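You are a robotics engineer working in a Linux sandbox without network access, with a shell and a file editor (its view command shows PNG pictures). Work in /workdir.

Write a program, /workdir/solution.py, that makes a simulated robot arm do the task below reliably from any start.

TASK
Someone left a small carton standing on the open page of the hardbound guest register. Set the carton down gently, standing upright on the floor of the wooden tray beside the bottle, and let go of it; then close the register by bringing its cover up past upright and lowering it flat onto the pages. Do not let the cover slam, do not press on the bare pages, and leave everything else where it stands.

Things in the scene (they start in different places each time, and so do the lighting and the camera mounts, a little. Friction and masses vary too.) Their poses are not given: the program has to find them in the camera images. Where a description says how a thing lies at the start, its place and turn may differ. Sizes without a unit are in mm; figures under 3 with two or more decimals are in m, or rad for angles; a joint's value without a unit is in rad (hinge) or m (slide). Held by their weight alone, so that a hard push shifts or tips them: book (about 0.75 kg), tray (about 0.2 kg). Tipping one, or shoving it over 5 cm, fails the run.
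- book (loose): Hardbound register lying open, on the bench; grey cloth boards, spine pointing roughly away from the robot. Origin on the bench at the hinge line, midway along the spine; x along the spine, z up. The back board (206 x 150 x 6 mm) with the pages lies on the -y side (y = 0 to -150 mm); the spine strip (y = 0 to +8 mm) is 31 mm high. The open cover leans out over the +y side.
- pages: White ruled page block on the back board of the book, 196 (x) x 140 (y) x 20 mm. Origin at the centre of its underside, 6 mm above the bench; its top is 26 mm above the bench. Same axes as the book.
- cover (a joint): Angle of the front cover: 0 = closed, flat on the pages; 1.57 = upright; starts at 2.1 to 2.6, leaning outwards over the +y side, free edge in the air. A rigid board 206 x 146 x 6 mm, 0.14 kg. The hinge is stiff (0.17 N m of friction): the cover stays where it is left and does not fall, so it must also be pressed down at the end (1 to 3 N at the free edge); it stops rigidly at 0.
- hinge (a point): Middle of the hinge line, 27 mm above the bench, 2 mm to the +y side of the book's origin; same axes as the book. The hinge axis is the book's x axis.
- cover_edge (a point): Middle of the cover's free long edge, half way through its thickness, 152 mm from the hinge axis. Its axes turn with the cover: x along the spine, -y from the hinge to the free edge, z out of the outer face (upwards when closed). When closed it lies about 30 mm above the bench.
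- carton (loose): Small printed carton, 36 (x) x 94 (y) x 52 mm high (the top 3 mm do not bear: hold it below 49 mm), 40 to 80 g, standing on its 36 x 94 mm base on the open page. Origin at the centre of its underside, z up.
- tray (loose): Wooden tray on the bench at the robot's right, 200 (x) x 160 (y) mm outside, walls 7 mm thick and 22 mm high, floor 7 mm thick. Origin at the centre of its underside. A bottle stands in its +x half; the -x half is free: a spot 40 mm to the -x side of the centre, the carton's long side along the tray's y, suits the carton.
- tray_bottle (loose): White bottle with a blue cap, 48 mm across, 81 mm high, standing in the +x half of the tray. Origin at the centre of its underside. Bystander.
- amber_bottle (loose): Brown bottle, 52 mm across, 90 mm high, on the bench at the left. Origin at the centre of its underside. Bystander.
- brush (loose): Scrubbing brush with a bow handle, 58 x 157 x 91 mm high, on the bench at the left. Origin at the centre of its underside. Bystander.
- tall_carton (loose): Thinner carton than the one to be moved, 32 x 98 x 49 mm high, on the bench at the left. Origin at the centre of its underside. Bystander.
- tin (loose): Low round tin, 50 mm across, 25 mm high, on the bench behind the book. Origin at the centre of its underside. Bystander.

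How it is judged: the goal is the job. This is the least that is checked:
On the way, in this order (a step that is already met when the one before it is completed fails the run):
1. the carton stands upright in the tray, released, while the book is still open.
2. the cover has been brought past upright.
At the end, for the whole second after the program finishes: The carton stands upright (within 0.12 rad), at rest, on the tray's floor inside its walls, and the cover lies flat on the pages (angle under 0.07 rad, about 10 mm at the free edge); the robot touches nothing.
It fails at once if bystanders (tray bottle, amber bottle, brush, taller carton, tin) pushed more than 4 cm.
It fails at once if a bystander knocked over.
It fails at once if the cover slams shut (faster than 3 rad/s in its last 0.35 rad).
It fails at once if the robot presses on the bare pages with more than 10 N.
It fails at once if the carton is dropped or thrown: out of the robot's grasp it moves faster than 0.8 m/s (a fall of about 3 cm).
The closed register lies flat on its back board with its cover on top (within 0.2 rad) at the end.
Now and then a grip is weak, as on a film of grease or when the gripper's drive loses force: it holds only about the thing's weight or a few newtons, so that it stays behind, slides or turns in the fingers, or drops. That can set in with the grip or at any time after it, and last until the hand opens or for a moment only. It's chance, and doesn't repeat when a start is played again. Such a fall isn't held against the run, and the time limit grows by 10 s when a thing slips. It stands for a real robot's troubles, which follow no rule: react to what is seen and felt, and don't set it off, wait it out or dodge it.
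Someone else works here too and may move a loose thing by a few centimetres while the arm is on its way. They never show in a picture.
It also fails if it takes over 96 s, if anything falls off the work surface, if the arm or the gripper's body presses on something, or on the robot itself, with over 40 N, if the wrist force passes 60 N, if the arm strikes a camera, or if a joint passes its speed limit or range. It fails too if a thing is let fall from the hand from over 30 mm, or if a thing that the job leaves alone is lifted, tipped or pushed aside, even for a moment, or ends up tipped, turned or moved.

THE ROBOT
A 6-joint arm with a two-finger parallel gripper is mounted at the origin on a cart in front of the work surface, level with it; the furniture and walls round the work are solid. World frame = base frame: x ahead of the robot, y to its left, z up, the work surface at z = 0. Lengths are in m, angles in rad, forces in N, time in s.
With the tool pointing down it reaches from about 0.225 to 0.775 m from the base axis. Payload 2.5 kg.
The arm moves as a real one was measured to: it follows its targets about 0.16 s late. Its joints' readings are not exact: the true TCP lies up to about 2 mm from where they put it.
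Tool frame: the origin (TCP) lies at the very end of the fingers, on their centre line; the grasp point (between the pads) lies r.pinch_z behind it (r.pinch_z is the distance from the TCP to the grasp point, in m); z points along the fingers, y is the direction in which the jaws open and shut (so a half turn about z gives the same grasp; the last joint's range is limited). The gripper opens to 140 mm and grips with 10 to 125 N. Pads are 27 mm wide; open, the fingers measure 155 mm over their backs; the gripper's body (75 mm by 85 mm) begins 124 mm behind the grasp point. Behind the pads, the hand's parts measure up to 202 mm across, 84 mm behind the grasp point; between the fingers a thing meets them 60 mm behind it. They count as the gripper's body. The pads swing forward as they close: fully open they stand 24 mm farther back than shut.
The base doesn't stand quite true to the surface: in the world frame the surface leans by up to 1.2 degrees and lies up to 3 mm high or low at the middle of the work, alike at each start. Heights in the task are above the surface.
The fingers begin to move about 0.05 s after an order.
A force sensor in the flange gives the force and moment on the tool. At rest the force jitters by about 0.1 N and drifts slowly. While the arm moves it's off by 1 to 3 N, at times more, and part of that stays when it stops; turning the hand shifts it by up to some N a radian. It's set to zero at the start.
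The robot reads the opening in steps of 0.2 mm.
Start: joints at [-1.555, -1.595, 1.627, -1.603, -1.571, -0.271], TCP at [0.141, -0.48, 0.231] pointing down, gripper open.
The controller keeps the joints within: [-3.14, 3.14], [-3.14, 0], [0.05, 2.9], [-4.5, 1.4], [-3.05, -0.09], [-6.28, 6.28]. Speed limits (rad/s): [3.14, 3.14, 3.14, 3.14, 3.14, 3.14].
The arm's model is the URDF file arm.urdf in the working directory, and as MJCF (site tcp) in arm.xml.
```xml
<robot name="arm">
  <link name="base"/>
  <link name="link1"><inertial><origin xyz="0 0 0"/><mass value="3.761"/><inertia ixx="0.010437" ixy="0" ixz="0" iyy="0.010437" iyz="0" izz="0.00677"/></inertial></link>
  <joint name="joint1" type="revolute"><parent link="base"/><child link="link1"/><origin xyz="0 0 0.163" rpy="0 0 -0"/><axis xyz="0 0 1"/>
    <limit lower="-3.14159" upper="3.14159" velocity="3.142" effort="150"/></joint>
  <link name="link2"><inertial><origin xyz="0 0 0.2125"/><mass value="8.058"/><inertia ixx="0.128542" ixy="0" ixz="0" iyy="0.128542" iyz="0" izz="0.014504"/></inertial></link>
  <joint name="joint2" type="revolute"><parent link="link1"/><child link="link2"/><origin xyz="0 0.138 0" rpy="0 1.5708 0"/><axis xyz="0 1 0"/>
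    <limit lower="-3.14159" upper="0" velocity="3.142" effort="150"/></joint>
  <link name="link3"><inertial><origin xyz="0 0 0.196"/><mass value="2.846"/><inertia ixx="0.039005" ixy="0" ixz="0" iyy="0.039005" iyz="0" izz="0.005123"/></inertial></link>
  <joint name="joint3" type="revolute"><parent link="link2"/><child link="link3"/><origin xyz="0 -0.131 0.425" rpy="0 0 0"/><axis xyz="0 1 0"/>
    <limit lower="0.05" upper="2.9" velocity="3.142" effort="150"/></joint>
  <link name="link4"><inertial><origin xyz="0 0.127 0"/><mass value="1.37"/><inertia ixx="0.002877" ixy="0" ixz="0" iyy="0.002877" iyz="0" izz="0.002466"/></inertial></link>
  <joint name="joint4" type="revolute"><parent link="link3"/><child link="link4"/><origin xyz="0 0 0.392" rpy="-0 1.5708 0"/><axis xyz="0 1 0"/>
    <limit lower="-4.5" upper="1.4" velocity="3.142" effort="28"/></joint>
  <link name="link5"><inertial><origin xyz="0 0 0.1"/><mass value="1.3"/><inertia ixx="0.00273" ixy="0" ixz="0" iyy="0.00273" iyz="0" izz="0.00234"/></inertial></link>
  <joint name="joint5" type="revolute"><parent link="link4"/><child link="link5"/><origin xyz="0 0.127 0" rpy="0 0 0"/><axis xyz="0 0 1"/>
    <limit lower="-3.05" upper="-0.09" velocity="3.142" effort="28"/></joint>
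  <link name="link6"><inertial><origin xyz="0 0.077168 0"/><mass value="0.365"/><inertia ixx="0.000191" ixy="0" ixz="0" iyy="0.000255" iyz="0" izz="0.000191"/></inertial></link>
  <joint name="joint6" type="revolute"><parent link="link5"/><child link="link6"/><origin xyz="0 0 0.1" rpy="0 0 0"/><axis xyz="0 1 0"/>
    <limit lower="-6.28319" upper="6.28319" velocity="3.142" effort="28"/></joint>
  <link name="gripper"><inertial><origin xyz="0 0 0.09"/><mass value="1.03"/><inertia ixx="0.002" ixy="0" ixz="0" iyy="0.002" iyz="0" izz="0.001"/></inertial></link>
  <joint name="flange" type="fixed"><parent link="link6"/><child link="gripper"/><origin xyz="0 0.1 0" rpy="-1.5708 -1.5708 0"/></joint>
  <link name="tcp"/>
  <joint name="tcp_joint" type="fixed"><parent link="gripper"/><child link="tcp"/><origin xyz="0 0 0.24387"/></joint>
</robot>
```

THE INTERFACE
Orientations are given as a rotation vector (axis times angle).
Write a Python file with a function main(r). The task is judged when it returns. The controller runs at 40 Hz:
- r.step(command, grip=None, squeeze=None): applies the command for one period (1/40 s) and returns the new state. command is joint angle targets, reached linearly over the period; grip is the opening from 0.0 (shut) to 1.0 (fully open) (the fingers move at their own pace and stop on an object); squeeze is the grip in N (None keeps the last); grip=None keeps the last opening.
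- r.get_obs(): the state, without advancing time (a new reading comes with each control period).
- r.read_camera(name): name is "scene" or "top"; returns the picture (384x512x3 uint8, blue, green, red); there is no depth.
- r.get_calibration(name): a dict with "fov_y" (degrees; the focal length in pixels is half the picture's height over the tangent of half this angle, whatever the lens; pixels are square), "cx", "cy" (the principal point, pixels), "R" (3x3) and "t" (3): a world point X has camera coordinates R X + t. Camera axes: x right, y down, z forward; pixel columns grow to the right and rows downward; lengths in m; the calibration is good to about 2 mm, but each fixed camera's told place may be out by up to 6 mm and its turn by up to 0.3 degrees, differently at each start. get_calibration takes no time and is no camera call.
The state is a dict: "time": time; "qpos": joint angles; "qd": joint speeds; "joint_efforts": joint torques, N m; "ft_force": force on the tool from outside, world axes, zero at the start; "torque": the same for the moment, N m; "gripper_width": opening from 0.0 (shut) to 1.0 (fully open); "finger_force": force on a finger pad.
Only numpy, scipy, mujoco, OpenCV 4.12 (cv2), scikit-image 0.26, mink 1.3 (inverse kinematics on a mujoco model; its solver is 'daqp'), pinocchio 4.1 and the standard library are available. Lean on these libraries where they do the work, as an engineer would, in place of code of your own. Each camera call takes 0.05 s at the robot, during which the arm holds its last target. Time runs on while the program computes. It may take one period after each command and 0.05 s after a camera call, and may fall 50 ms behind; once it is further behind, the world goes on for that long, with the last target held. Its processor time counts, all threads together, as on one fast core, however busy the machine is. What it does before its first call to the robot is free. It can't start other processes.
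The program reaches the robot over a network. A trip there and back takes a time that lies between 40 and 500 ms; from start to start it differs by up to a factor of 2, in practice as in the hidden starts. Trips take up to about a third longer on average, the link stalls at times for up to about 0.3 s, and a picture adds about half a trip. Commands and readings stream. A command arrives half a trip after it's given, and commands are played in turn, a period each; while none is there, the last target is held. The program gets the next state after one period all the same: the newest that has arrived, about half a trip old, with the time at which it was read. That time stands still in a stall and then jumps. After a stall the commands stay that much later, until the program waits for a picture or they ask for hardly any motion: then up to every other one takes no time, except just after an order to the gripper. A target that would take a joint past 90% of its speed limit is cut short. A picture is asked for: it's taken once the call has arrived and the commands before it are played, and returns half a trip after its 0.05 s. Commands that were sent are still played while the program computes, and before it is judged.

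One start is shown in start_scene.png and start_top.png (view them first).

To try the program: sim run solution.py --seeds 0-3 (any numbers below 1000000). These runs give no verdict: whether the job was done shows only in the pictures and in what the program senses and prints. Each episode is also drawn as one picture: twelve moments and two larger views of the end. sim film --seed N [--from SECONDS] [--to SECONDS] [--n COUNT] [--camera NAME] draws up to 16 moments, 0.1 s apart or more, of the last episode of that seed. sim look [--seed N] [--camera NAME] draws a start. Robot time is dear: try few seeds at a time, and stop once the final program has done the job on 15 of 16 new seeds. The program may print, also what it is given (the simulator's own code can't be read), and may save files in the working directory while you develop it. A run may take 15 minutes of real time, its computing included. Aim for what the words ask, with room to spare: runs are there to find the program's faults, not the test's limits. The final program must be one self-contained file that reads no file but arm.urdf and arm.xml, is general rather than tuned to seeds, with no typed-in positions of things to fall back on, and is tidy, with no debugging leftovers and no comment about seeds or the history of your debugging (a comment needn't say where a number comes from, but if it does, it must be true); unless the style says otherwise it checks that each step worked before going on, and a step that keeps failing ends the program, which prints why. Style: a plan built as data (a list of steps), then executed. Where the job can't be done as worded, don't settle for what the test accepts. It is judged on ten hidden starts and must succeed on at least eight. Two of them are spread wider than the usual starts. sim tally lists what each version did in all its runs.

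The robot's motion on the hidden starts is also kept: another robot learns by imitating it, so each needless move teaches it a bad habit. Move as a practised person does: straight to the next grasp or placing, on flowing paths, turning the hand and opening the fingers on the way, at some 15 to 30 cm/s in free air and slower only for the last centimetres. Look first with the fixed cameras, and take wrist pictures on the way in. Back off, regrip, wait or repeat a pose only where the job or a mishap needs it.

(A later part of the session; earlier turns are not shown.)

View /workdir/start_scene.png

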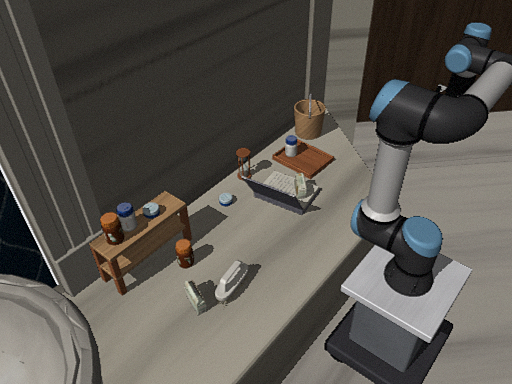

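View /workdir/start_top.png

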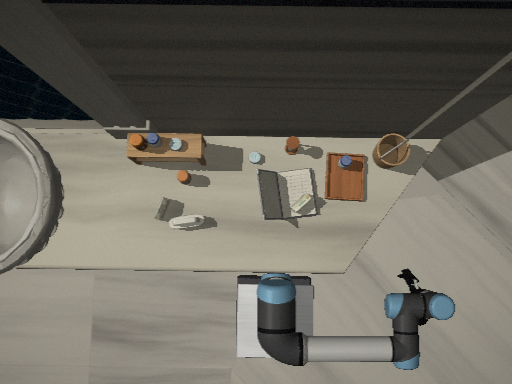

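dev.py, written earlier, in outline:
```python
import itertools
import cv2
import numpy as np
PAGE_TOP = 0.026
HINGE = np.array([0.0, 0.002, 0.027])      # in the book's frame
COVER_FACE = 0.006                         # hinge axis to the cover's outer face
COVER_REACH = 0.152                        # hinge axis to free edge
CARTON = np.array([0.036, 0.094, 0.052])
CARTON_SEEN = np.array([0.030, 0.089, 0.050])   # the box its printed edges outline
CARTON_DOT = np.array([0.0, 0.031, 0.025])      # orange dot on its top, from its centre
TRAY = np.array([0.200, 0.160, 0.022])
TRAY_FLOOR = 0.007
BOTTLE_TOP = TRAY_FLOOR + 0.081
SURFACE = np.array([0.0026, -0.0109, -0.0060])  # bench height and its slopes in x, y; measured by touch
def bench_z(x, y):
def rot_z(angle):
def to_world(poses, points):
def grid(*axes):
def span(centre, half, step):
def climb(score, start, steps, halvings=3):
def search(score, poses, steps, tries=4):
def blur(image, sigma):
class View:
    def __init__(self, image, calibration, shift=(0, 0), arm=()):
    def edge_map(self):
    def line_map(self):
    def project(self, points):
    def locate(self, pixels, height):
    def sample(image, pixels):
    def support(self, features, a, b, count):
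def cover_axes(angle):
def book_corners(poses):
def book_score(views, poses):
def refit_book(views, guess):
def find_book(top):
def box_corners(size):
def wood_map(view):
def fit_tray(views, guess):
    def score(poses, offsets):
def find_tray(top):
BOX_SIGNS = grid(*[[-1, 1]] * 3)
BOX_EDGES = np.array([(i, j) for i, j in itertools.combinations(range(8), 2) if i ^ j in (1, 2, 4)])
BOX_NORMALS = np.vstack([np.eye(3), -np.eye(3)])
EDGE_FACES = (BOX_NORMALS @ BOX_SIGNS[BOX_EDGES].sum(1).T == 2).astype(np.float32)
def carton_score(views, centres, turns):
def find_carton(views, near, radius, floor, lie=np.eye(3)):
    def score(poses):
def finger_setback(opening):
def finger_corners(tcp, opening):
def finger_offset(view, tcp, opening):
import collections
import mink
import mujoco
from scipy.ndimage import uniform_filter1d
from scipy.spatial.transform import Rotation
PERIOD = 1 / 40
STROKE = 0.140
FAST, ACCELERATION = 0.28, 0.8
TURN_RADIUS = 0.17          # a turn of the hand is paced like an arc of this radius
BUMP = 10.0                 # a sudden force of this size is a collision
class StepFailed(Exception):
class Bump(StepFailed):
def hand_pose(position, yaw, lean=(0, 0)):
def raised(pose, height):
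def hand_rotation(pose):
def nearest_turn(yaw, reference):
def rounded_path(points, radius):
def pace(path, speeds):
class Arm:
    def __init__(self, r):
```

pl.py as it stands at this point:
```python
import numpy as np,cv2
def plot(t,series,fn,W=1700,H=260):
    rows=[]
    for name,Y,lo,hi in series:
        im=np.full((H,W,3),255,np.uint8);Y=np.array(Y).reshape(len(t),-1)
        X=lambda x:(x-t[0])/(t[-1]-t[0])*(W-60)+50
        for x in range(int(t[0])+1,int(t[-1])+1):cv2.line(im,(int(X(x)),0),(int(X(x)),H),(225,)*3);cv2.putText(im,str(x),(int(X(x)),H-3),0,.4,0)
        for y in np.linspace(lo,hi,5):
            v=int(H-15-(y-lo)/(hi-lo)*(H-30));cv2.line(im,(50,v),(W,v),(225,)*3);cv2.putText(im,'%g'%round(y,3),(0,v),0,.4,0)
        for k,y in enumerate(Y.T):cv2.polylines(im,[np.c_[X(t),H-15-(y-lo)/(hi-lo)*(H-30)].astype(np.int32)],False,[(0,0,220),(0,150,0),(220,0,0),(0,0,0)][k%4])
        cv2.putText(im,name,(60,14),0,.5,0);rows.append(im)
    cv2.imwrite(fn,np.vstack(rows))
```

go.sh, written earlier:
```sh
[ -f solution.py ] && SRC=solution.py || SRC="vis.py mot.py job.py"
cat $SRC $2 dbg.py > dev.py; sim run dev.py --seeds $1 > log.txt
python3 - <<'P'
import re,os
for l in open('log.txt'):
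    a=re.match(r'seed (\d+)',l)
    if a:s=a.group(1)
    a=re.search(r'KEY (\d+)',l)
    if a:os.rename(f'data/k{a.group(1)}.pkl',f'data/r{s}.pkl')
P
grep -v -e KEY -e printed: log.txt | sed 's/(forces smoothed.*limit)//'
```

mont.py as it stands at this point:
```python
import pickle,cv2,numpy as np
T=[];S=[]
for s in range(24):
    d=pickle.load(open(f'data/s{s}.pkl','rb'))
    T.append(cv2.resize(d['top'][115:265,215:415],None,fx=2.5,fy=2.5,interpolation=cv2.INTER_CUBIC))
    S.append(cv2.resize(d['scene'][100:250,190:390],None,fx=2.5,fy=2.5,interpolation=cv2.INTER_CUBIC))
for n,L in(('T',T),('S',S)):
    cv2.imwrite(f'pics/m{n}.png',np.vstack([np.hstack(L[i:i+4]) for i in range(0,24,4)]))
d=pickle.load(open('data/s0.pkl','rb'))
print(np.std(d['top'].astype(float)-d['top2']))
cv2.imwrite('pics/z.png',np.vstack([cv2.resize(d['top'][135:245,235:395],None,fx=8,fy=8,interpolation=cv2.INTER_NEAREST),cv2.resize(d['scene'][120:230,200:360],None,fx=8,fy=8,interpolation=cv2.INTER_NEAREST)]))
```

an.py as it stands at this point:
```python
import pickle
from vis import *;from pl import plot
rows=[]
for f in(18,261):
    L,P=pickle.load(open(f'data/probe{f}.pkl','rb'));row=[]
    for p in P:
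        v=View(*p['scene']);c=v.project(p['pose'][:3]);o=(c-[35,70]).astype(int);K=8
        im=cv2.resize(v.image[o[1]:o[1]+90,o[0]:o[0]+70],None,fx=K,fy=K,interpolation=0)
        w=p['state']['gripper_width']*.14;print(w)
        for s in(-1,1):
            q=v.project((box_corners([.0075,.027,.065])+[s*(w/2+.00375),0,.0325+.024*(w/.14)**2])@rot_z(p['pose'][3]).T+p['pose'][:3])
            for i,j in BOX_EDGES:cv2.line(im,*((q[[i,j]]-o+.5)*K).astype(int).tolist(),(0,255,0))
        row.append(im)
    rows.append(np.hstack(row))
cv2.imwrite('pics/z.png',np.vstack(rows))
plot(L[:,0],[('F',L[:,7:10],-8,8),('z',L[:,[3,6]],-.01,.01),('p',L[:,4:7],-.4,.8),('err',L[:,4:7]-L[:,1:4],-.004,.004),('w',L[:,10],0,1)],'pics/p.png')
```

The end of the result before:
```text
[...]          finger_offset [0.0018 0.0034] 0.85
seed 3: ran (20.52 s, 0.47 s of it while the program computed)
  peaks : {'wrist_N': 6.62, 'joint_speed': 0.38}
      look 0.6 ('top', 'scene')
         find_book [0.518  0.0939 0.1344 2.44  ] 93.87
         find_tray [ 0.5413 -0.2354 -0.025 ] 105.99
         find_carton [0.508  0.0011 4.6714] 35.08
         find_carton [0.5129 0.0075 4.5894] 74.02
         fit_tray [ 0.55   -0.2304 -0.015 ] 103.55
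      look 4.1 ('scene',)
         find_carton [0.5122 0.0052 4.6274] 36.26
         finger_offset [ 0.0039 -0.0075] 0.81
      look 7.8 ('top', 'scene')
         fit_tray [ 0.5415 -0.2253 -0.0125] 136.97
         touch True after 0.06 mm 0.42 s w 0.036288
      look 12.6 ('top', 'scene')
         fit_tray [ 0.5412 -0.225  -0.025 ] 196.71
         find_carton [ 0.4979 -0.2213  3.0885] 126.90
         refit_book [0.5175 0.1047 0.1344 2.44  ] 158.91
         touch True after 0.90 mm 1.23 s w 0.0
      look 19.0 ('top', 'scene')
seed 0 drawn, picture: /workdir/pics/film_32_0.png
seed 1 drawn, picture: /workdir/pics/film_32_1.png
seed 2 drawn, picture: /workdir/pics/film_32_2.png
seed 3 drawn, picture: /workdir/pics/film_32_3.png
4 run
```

```bash
cd /workdir; cat > sh.py <<'E'
import pickle,sys
from dev import *
from pl import plot
rows=[]
for s in sys.argv[1:]:
    D=pickle.load(open(f'data/r{s}.pkl','rb'));T=[]
    for l in D['looks']:
        for n,a in l['v'].items():
            v=View(*a);o=(v.project(np.array([.5,-.06,.05]))-[80,62]).astype(int)
            sl=np.s_[o[1]:o[1]+124,o[0]:o[0]+160]
            im=cv2.resize(v.image[sl],(400,310),interpolation=2);m=cv2.resize(v.clear[sl],(400,310))
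            cv2.drawContours(im,cv2.findContours((m<.5).astype(np.uint8),1,1)[0],-1,(0,200,0));cv2.putText(im,'%s %.1f'%(s,l['t']),(3,14),0,.5,(0,255,255));T.append(im)
    while len(T)%5:T.append(T[0]*0)
    rows+=[np.hstack(T[i:i+5]) for i in range(0,len(T),5)]
cv2.imwrite('pics/z.png',np.vstack(rows));L=np.array(D['log'])
sp=np.r_[0,np.linalg.norm(np.diff(L[:,1:4],axis=0),axis=1)*40]
plot(L[:,0],[('F',L[:,7:10],-8,8),('z',L[:,[3,6]],0,.24),('v',sp,0,.32),('w',L[:,10],0,.08),('ff',L[:,11],0,20)],'pics/p.png')
E
python3 sh.py 1 3 0; sim film --seed 2 --from 0.5 --to 5.4 --n 12
```

View /workdir/pics/z.png

View /workdir/pics/p.png

View /workdir/pics/film_32_2.png

```text
picture: /workdir/pics/part_0_2.png
```

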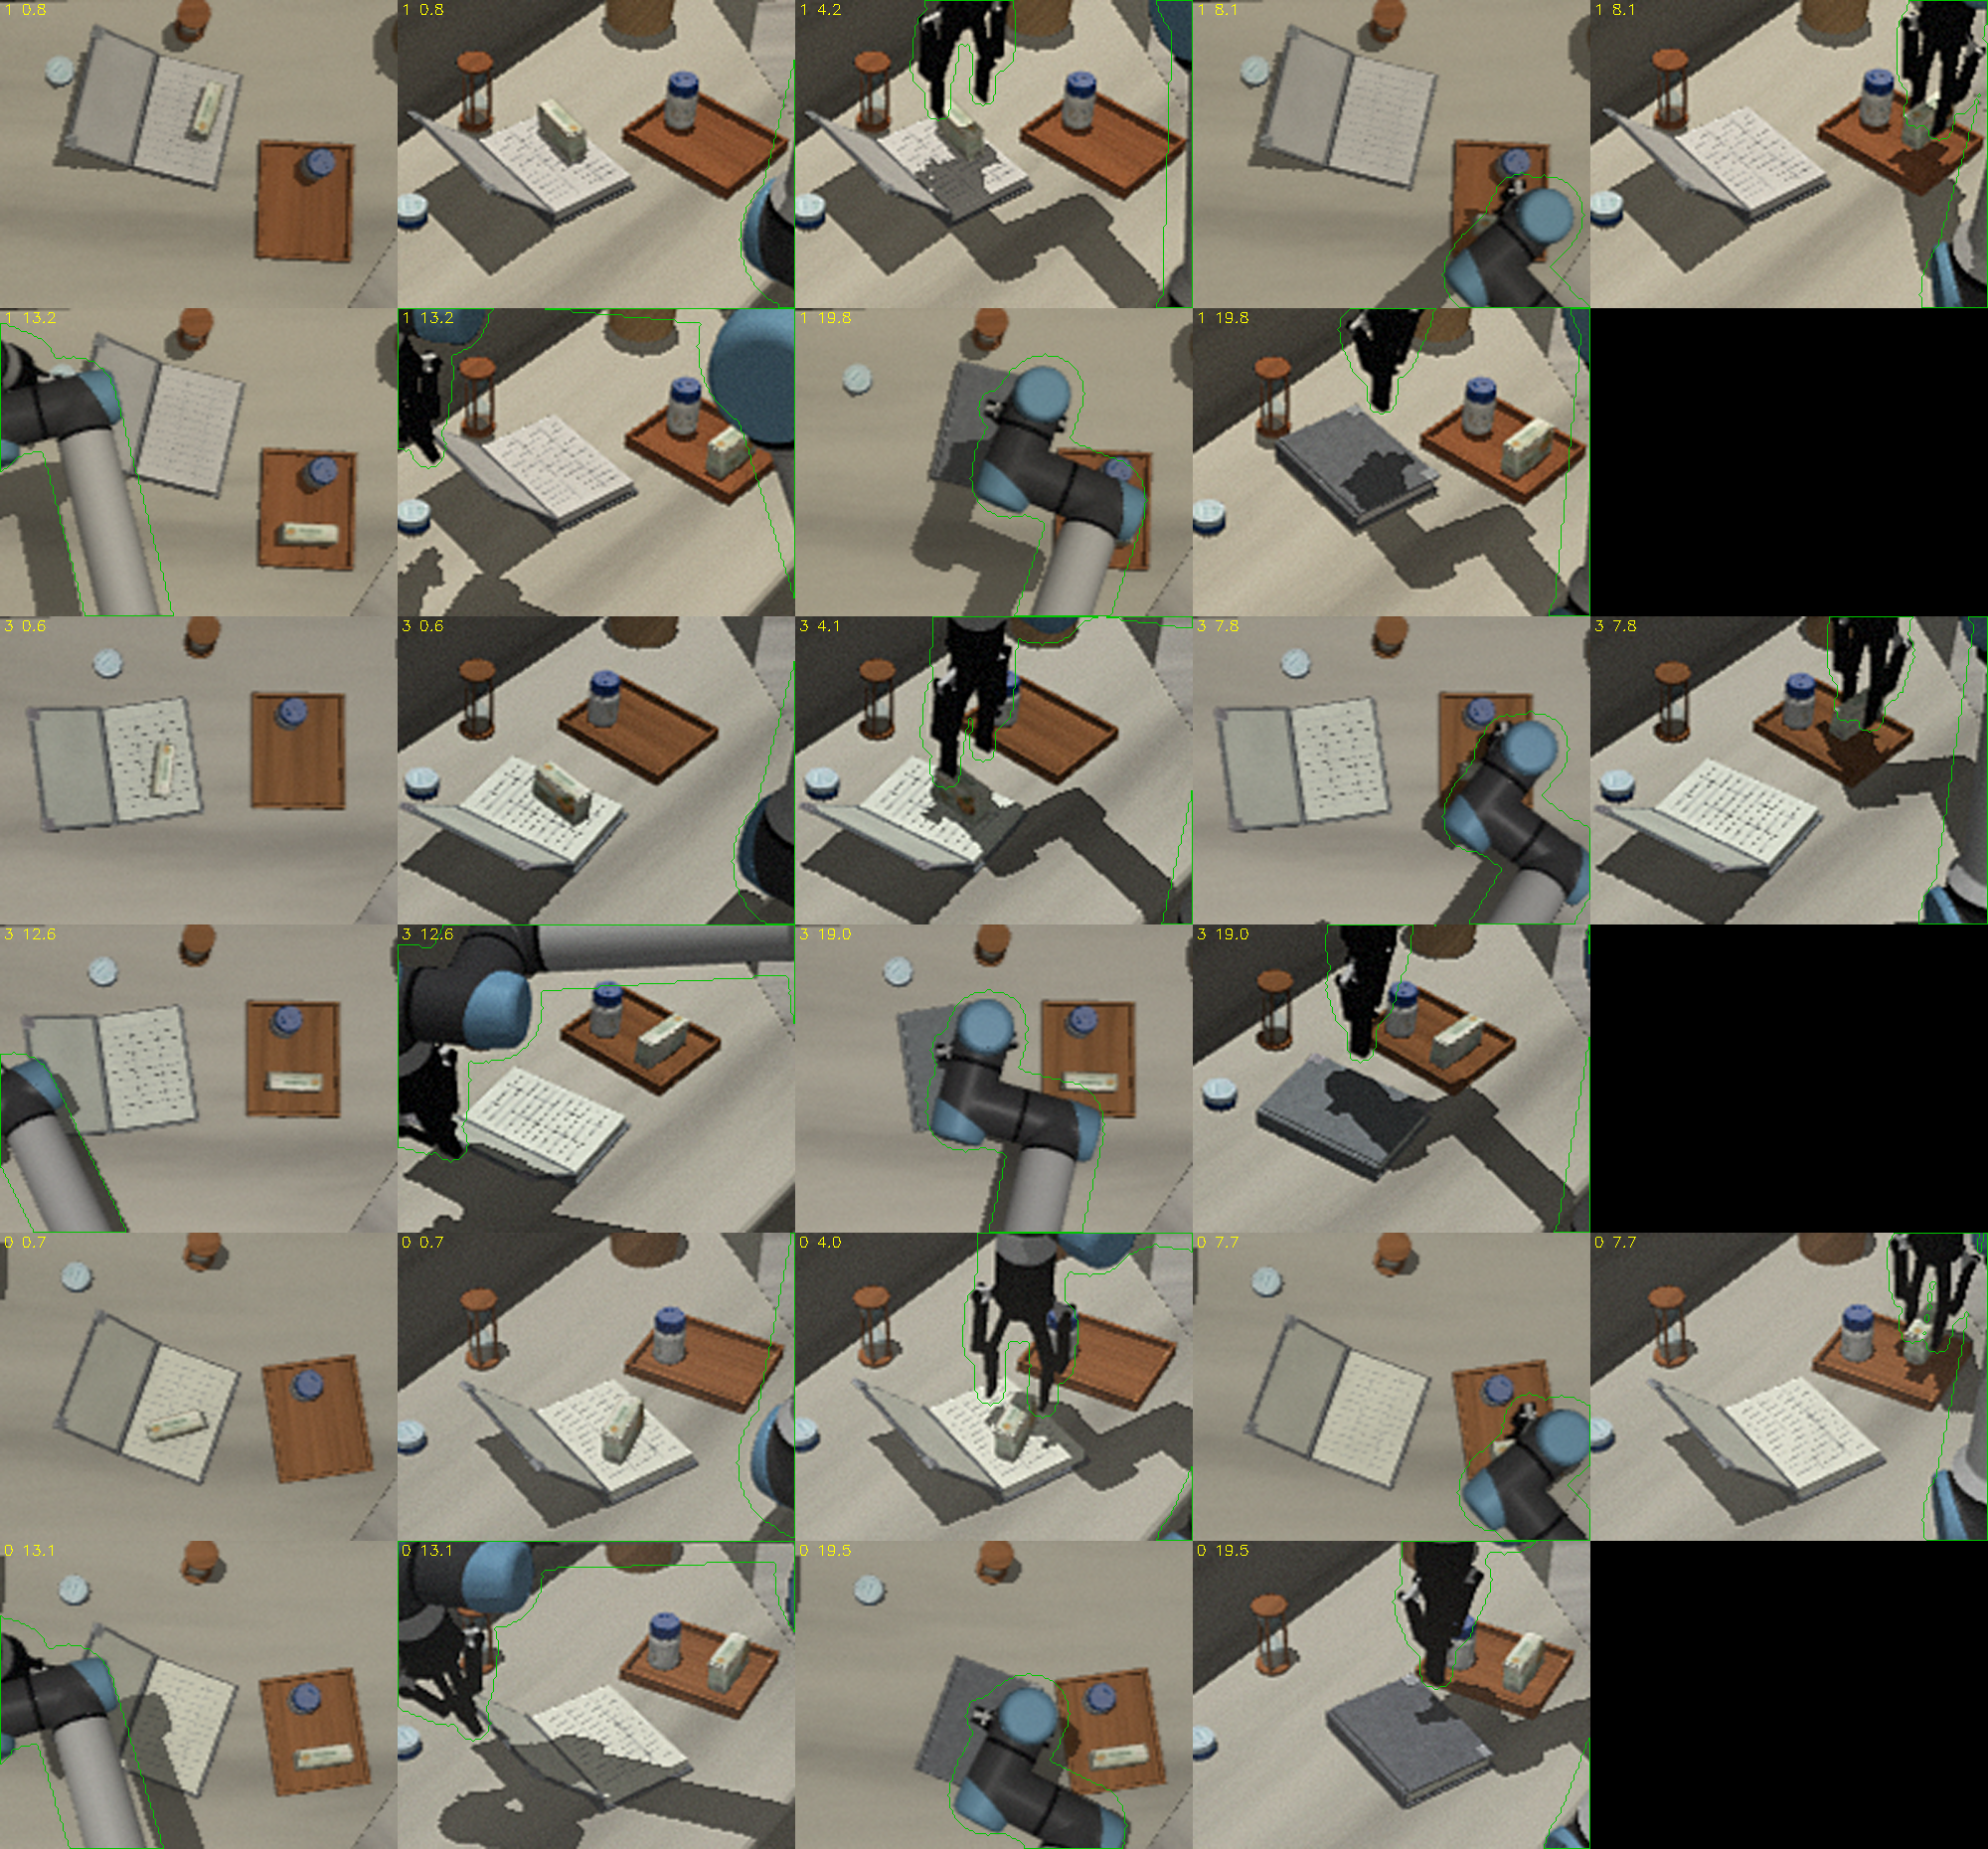

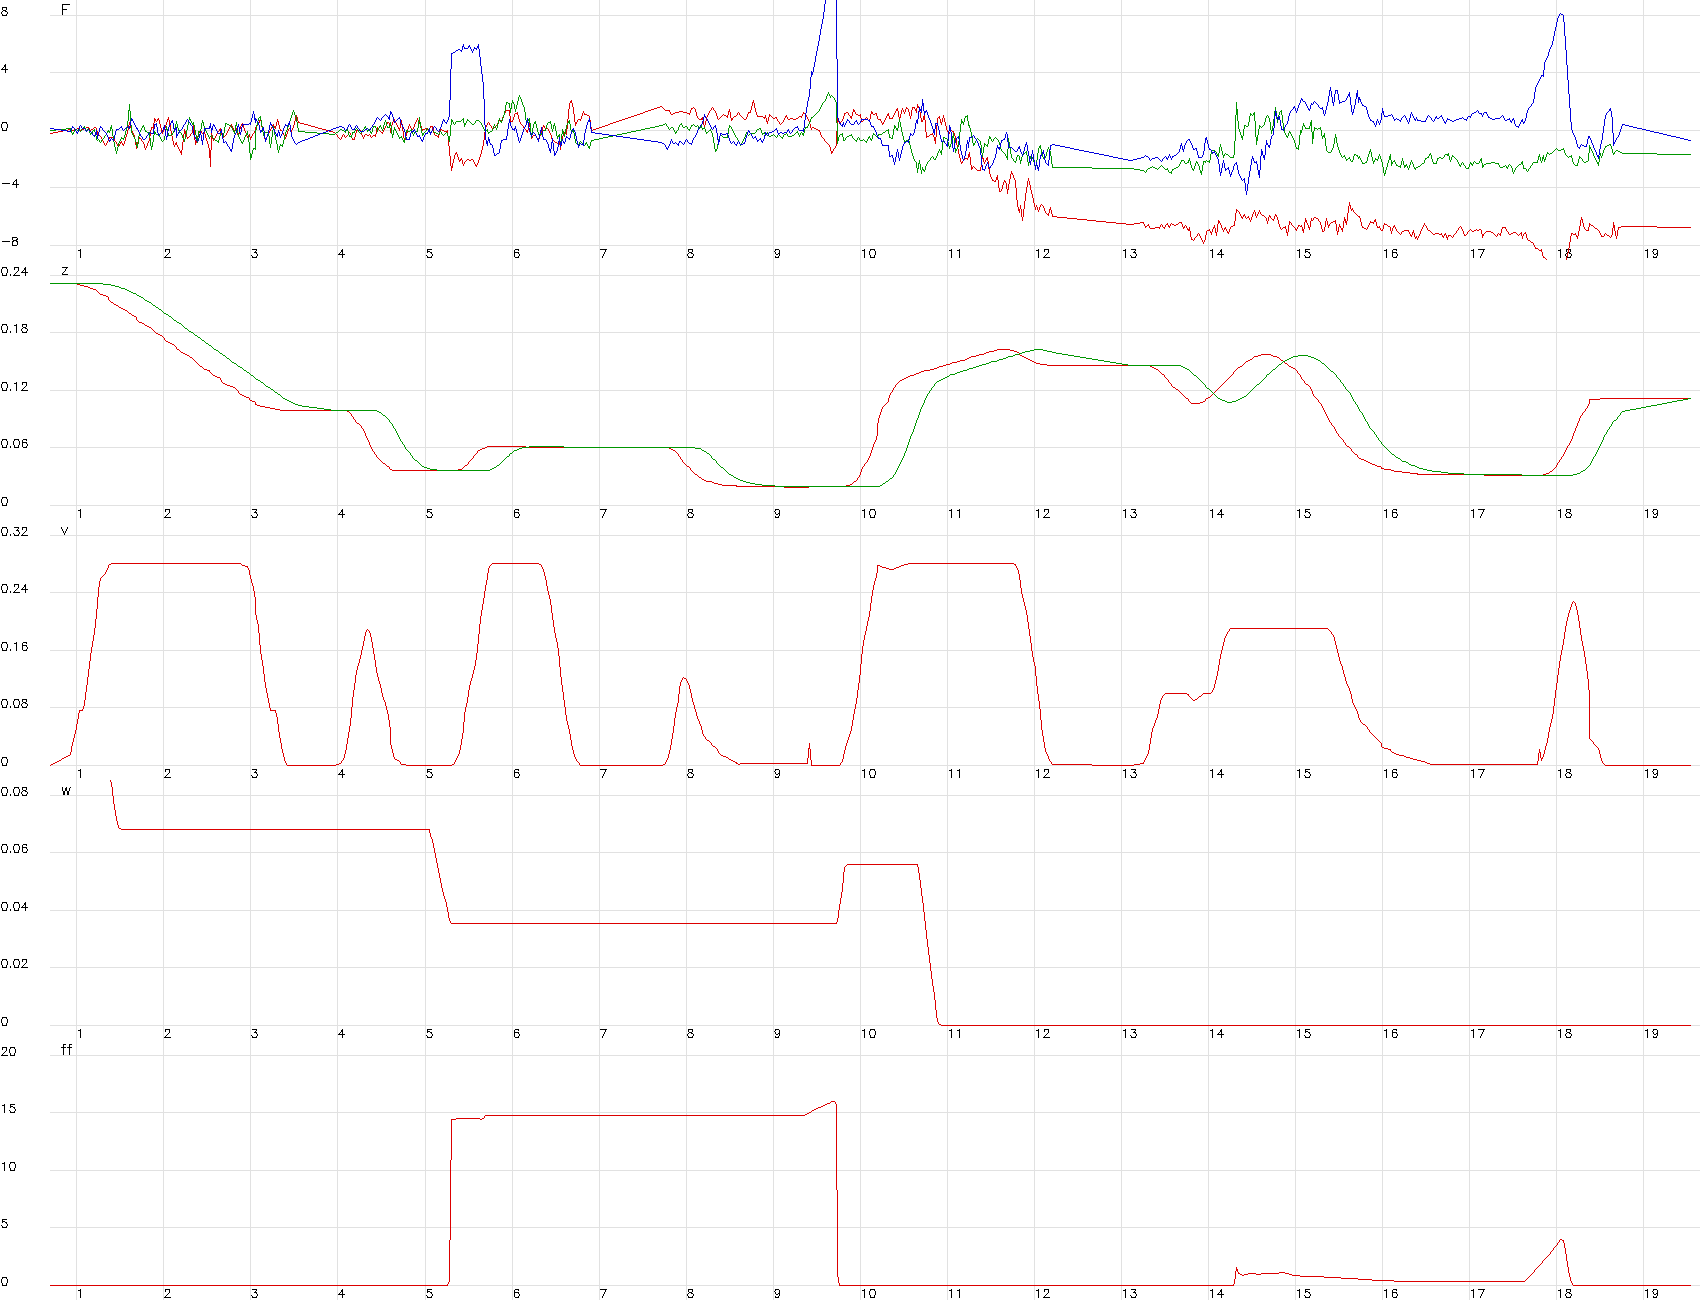

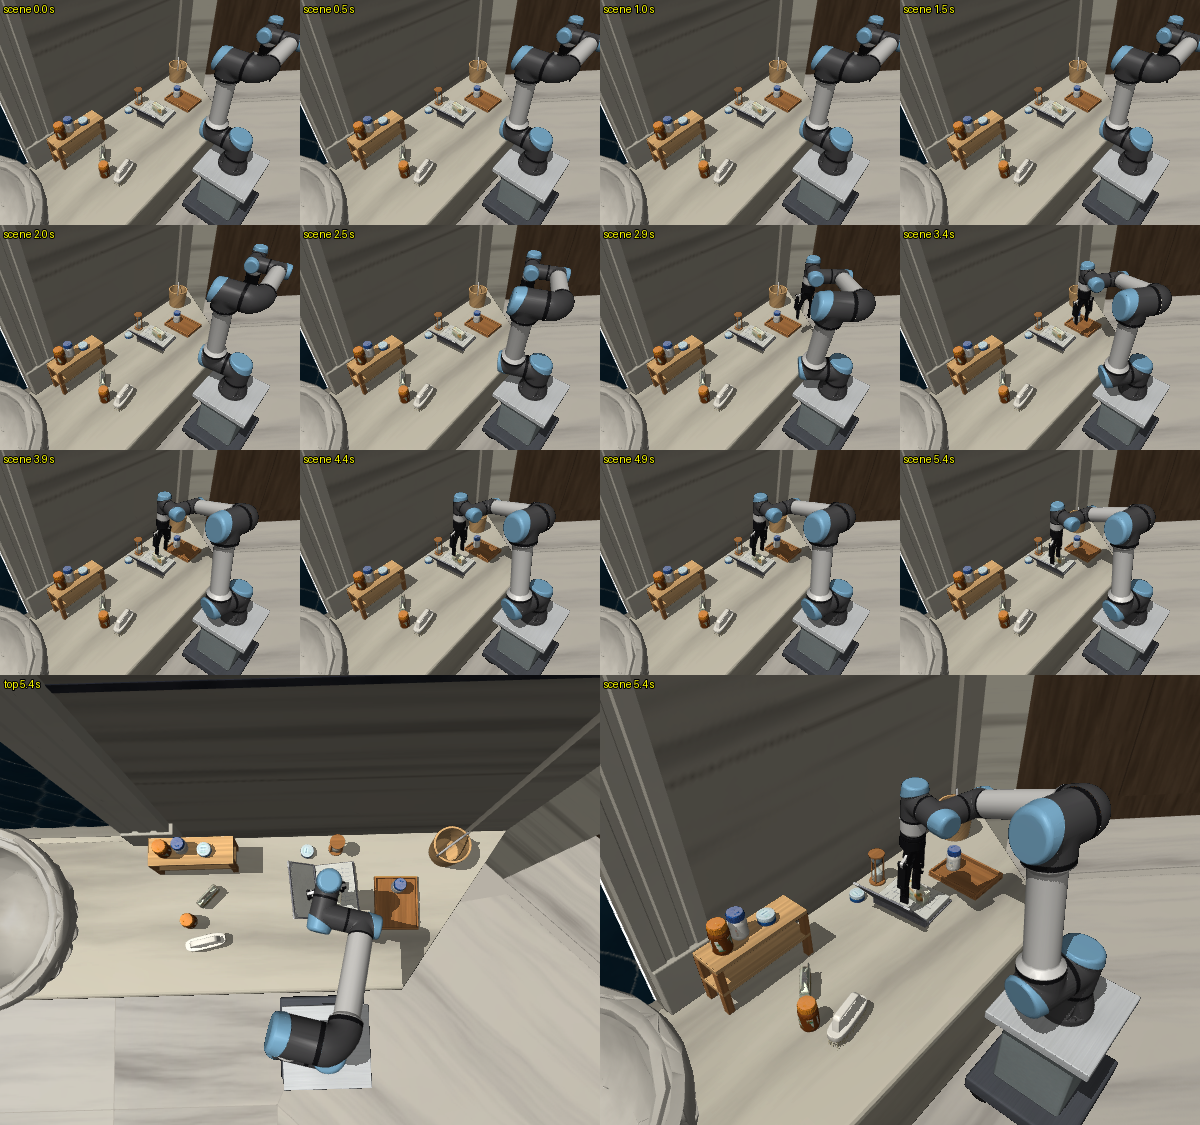

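```bash
cd /workdir; cat > ex1.py <<'E'
def main(r):
    j=Job(r);j.survey();g=j.grasp_pose();o=lambda p:GRASP_OPENING
    j.arm.move([g+[-.04,-.13,.12,0,0,0]],opening=o);j.arm.hold(.15);j.look('scene')
    j.arm.move([raised(g,.10)]);j.arm.hold(.15);j.look('scene')
    j.arm.move([raised(g,.055)]);j.arm.hold(.4);j.look('scene')
E
bash go.sh 2,4-23 ex1.py | grep -E 'seed.*:.*(ran|stop)|rror'; cat > an.py <<'E'
import pickle
from dev import *
T=[]
for s in [2]+list(range(4,24)):
    D=pickle.load(open(f'data/r{s}.pkl','rb'));c=D['looks'][1]['carton'];out=[]
    for l in D['looks'][:4]:
        v=View(*l['v']['scene']);o=(View(*D['looks'][1]['v']['scene']).project(np.r_[c[:2],.05])-[32,34]).astype(int)
        im=cv2.resize(v.image[o[1]:o[1]+64,o[0]:o[0]+64],(160,160),interpolation=2);cv2.putText(im,str(s),(3,14),0,.5,(0,255,255));T.append(im)
        if l['carton'] is not None:
            p,f=find_carton({'scene':v},c,.066,lambda p:PAGE_TOP);out+=[((p-c)[:2]*1e3).round(),int(f)]
    l=D['looks'][-1];V={n:View(*a) for n,a in l['v'].items()}
    print('S',s,*out,'tray',((fit_tray(V,l['tray'])[0]-l['tray'])*1e3).round(),'book',((refit_book(V,l['book'])[0]-l['book'])*1e3).round())
cv2.imwrite('pics/z.png',np.vstack([np.hstack(T[i:i+12]) for i in range(0,len(T),12)]))
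E
python3 an.py | grep ^S
```

View /workdir/pics/z.png

```text
seed 2: ran (9.47 s, 0.15 s of it while the program computed)
seed 4: ran (8.92 s, 0.28 s of it while the program computed)
seed 5: ran (8.95 s, 0.2 s of it while the program computed)
seed 6: ran (8.82 s, 0.25 s of it while the program computed)
seed 7: ran (9.27 s, 0.18 s of it while the program computed)
seed 8: ran (9.05 s, 0.17 s of it while the program computed)
seed 9: ran (8.52 s, 0.22 s of it while the program computed)
seed 10: ran (9.27 s, 0.38 s of it while the program computed)
seed 11: ran (8.82 s, 0.28 s of it while the program computed)
seed 12: ran (9.98 s, 0.19 s of it while the program computed)
seed 13: ran (10.15 s, 0.21 s of it while the program computed)
seed 14: ran (9.57 s, 0.21 s of it while the program computed)
seed 15: ran (9.87 s, 0.23 s of it while the program computed)
seed 16: ran (8.44 s, 0.19 s of it while the program computed)
seed 17: ran (8.37 s, 0.23 s of it while the program computed)
seed 18: ran (9.23 s, 0.23 s of it while the program computed)
seed 19: ran (9.0 s, 0.21 s of it while the program computed)
seed 20: ran (8.77 s, 0.21 s of it while the program computed)
seed 21: ran (9.09 s, 0.25 s of it while the program computed)
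seed 22: ran (9.22 s, 0.22 s of it while the program computed)
seed 23: ran (8.71 s, 0.3 s of it while the program computed)
S 2 [-0. -1.] 60 [ 0. -1.] 57 [-11.  46.] 48 tray [0. 1. 0.] book [ 0. -0. -3.  0.]
S 4 [-1.  3.] 71 [-1.  3.] 66 [-0.  3.] 53 tray [ 0. -2.  8.] book [-3.  0. -9.  0.]
S 5 [-2. -1.] 52 [-2. -1.] 53 [-3. -1.] 46 tray [  1.   2. -18.] book [ 1.  2. -6.  0.]
S 6 [-2. -1.] 61 [-2. -1.] 57 [-2. -0.] 44 tray [ 2.  1. -3.] book [0. 2. 9. 0.]
S 7 [0. 2.] 70 [0. 1.] 66 [1. 1.] 48 tray [ 0. -1. 10.] book [-1. -0. -3.  0.]
S 8 [-0.  3.] 71 [-2.  6.] 59 [-1.  6.] 45 tray [ 0. -2.  5.] book [-1. -1. -3.  0.]
S 9 [-2. -0.] 64 [ 0. -1.] 62 [ 1. -2.] 48 tray [ 2.  0. -8.] book [ 1. -1. 16.  0.]
S 10 [1. 1.] 54 [1. 1.] 54 [0. 1.] 44 tray [-0. -1.  0.] book [-0.  0. -6.  0.]
S 11 [ 0. -1.] 53 [ 0. -1.] 50 [-59.  13.] 37 tray [1. 1. 7.] book [-1.  2. -3.  0.]
S 12 [-1.  2.] 72 [-3.  3.] 69 [-31.  48.] 48 tray [ 0. -1.  3.] book [ 0. -1.  9.  0.]
S 13 [-2.  0.] 80 [-2.  1.] 58 [-44.  51.] 52 tray [ 1. -1.  0.] book [-1. -0.  0.  0.]
S 14 [-0.  1.] 35 [ 0. -1.] 46 [ 1. -1.] 37 tray [0. 0. 5.] book [-2.  0. -3.  0.]
S 15 [1. 0.] 68 [0. 0.] 61 [-3. -1.] 38 tray [-0.  0.  0.] book [ 0.  1. -9.  0.]
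S 16 [-2.  0.] 77 [-1.  0.] 72 [-0. -2.] 60 tray [ 2. -0.  0.] book [2. 1. 0. 0.]
S 17 [0. 0.] 67 [-1.  0.] 60 [-32.  46.] 44 tray [0. 0. 0.] book [-1.  1. -3.  0.]
S 18 [-0.  0.] 70 [1. 2.] 48 [-35.  59.] 38 tray [ 0.  0. -3.] book [-0.  0. -3.  0.]
S 19 [-2.  2.] 63 [-2.  1.] 50 [-1.  0.] 44 tray [ 0. -2. 15.] book [-1.  0. -9.  0.]
S 20 [-0.  0.] 61 [ 1. -1.] 62 [ 2. -2.] 54 tray [-2.  1. -2.] book [ -3.  -1. -16.   0.]
S 21 [-1. -1.] 67 [-0.  0.] 71 [0. 0.] 56 tray [-1. -1.  0.] book [-2. -1.  3.  0.]
S 22 [-2.  0.] 69 [-1.  0.] 61 [-3. -1.] 56 tray [1. 0. 0.] book [ 1.  0. -9.  0.]
S 23 [ 0. -3.] 55 [ 0. -1.] 43 [ 0. -2.] 36 tray [1. 1. 0.] book [-1.  3.  3.  0.]
```

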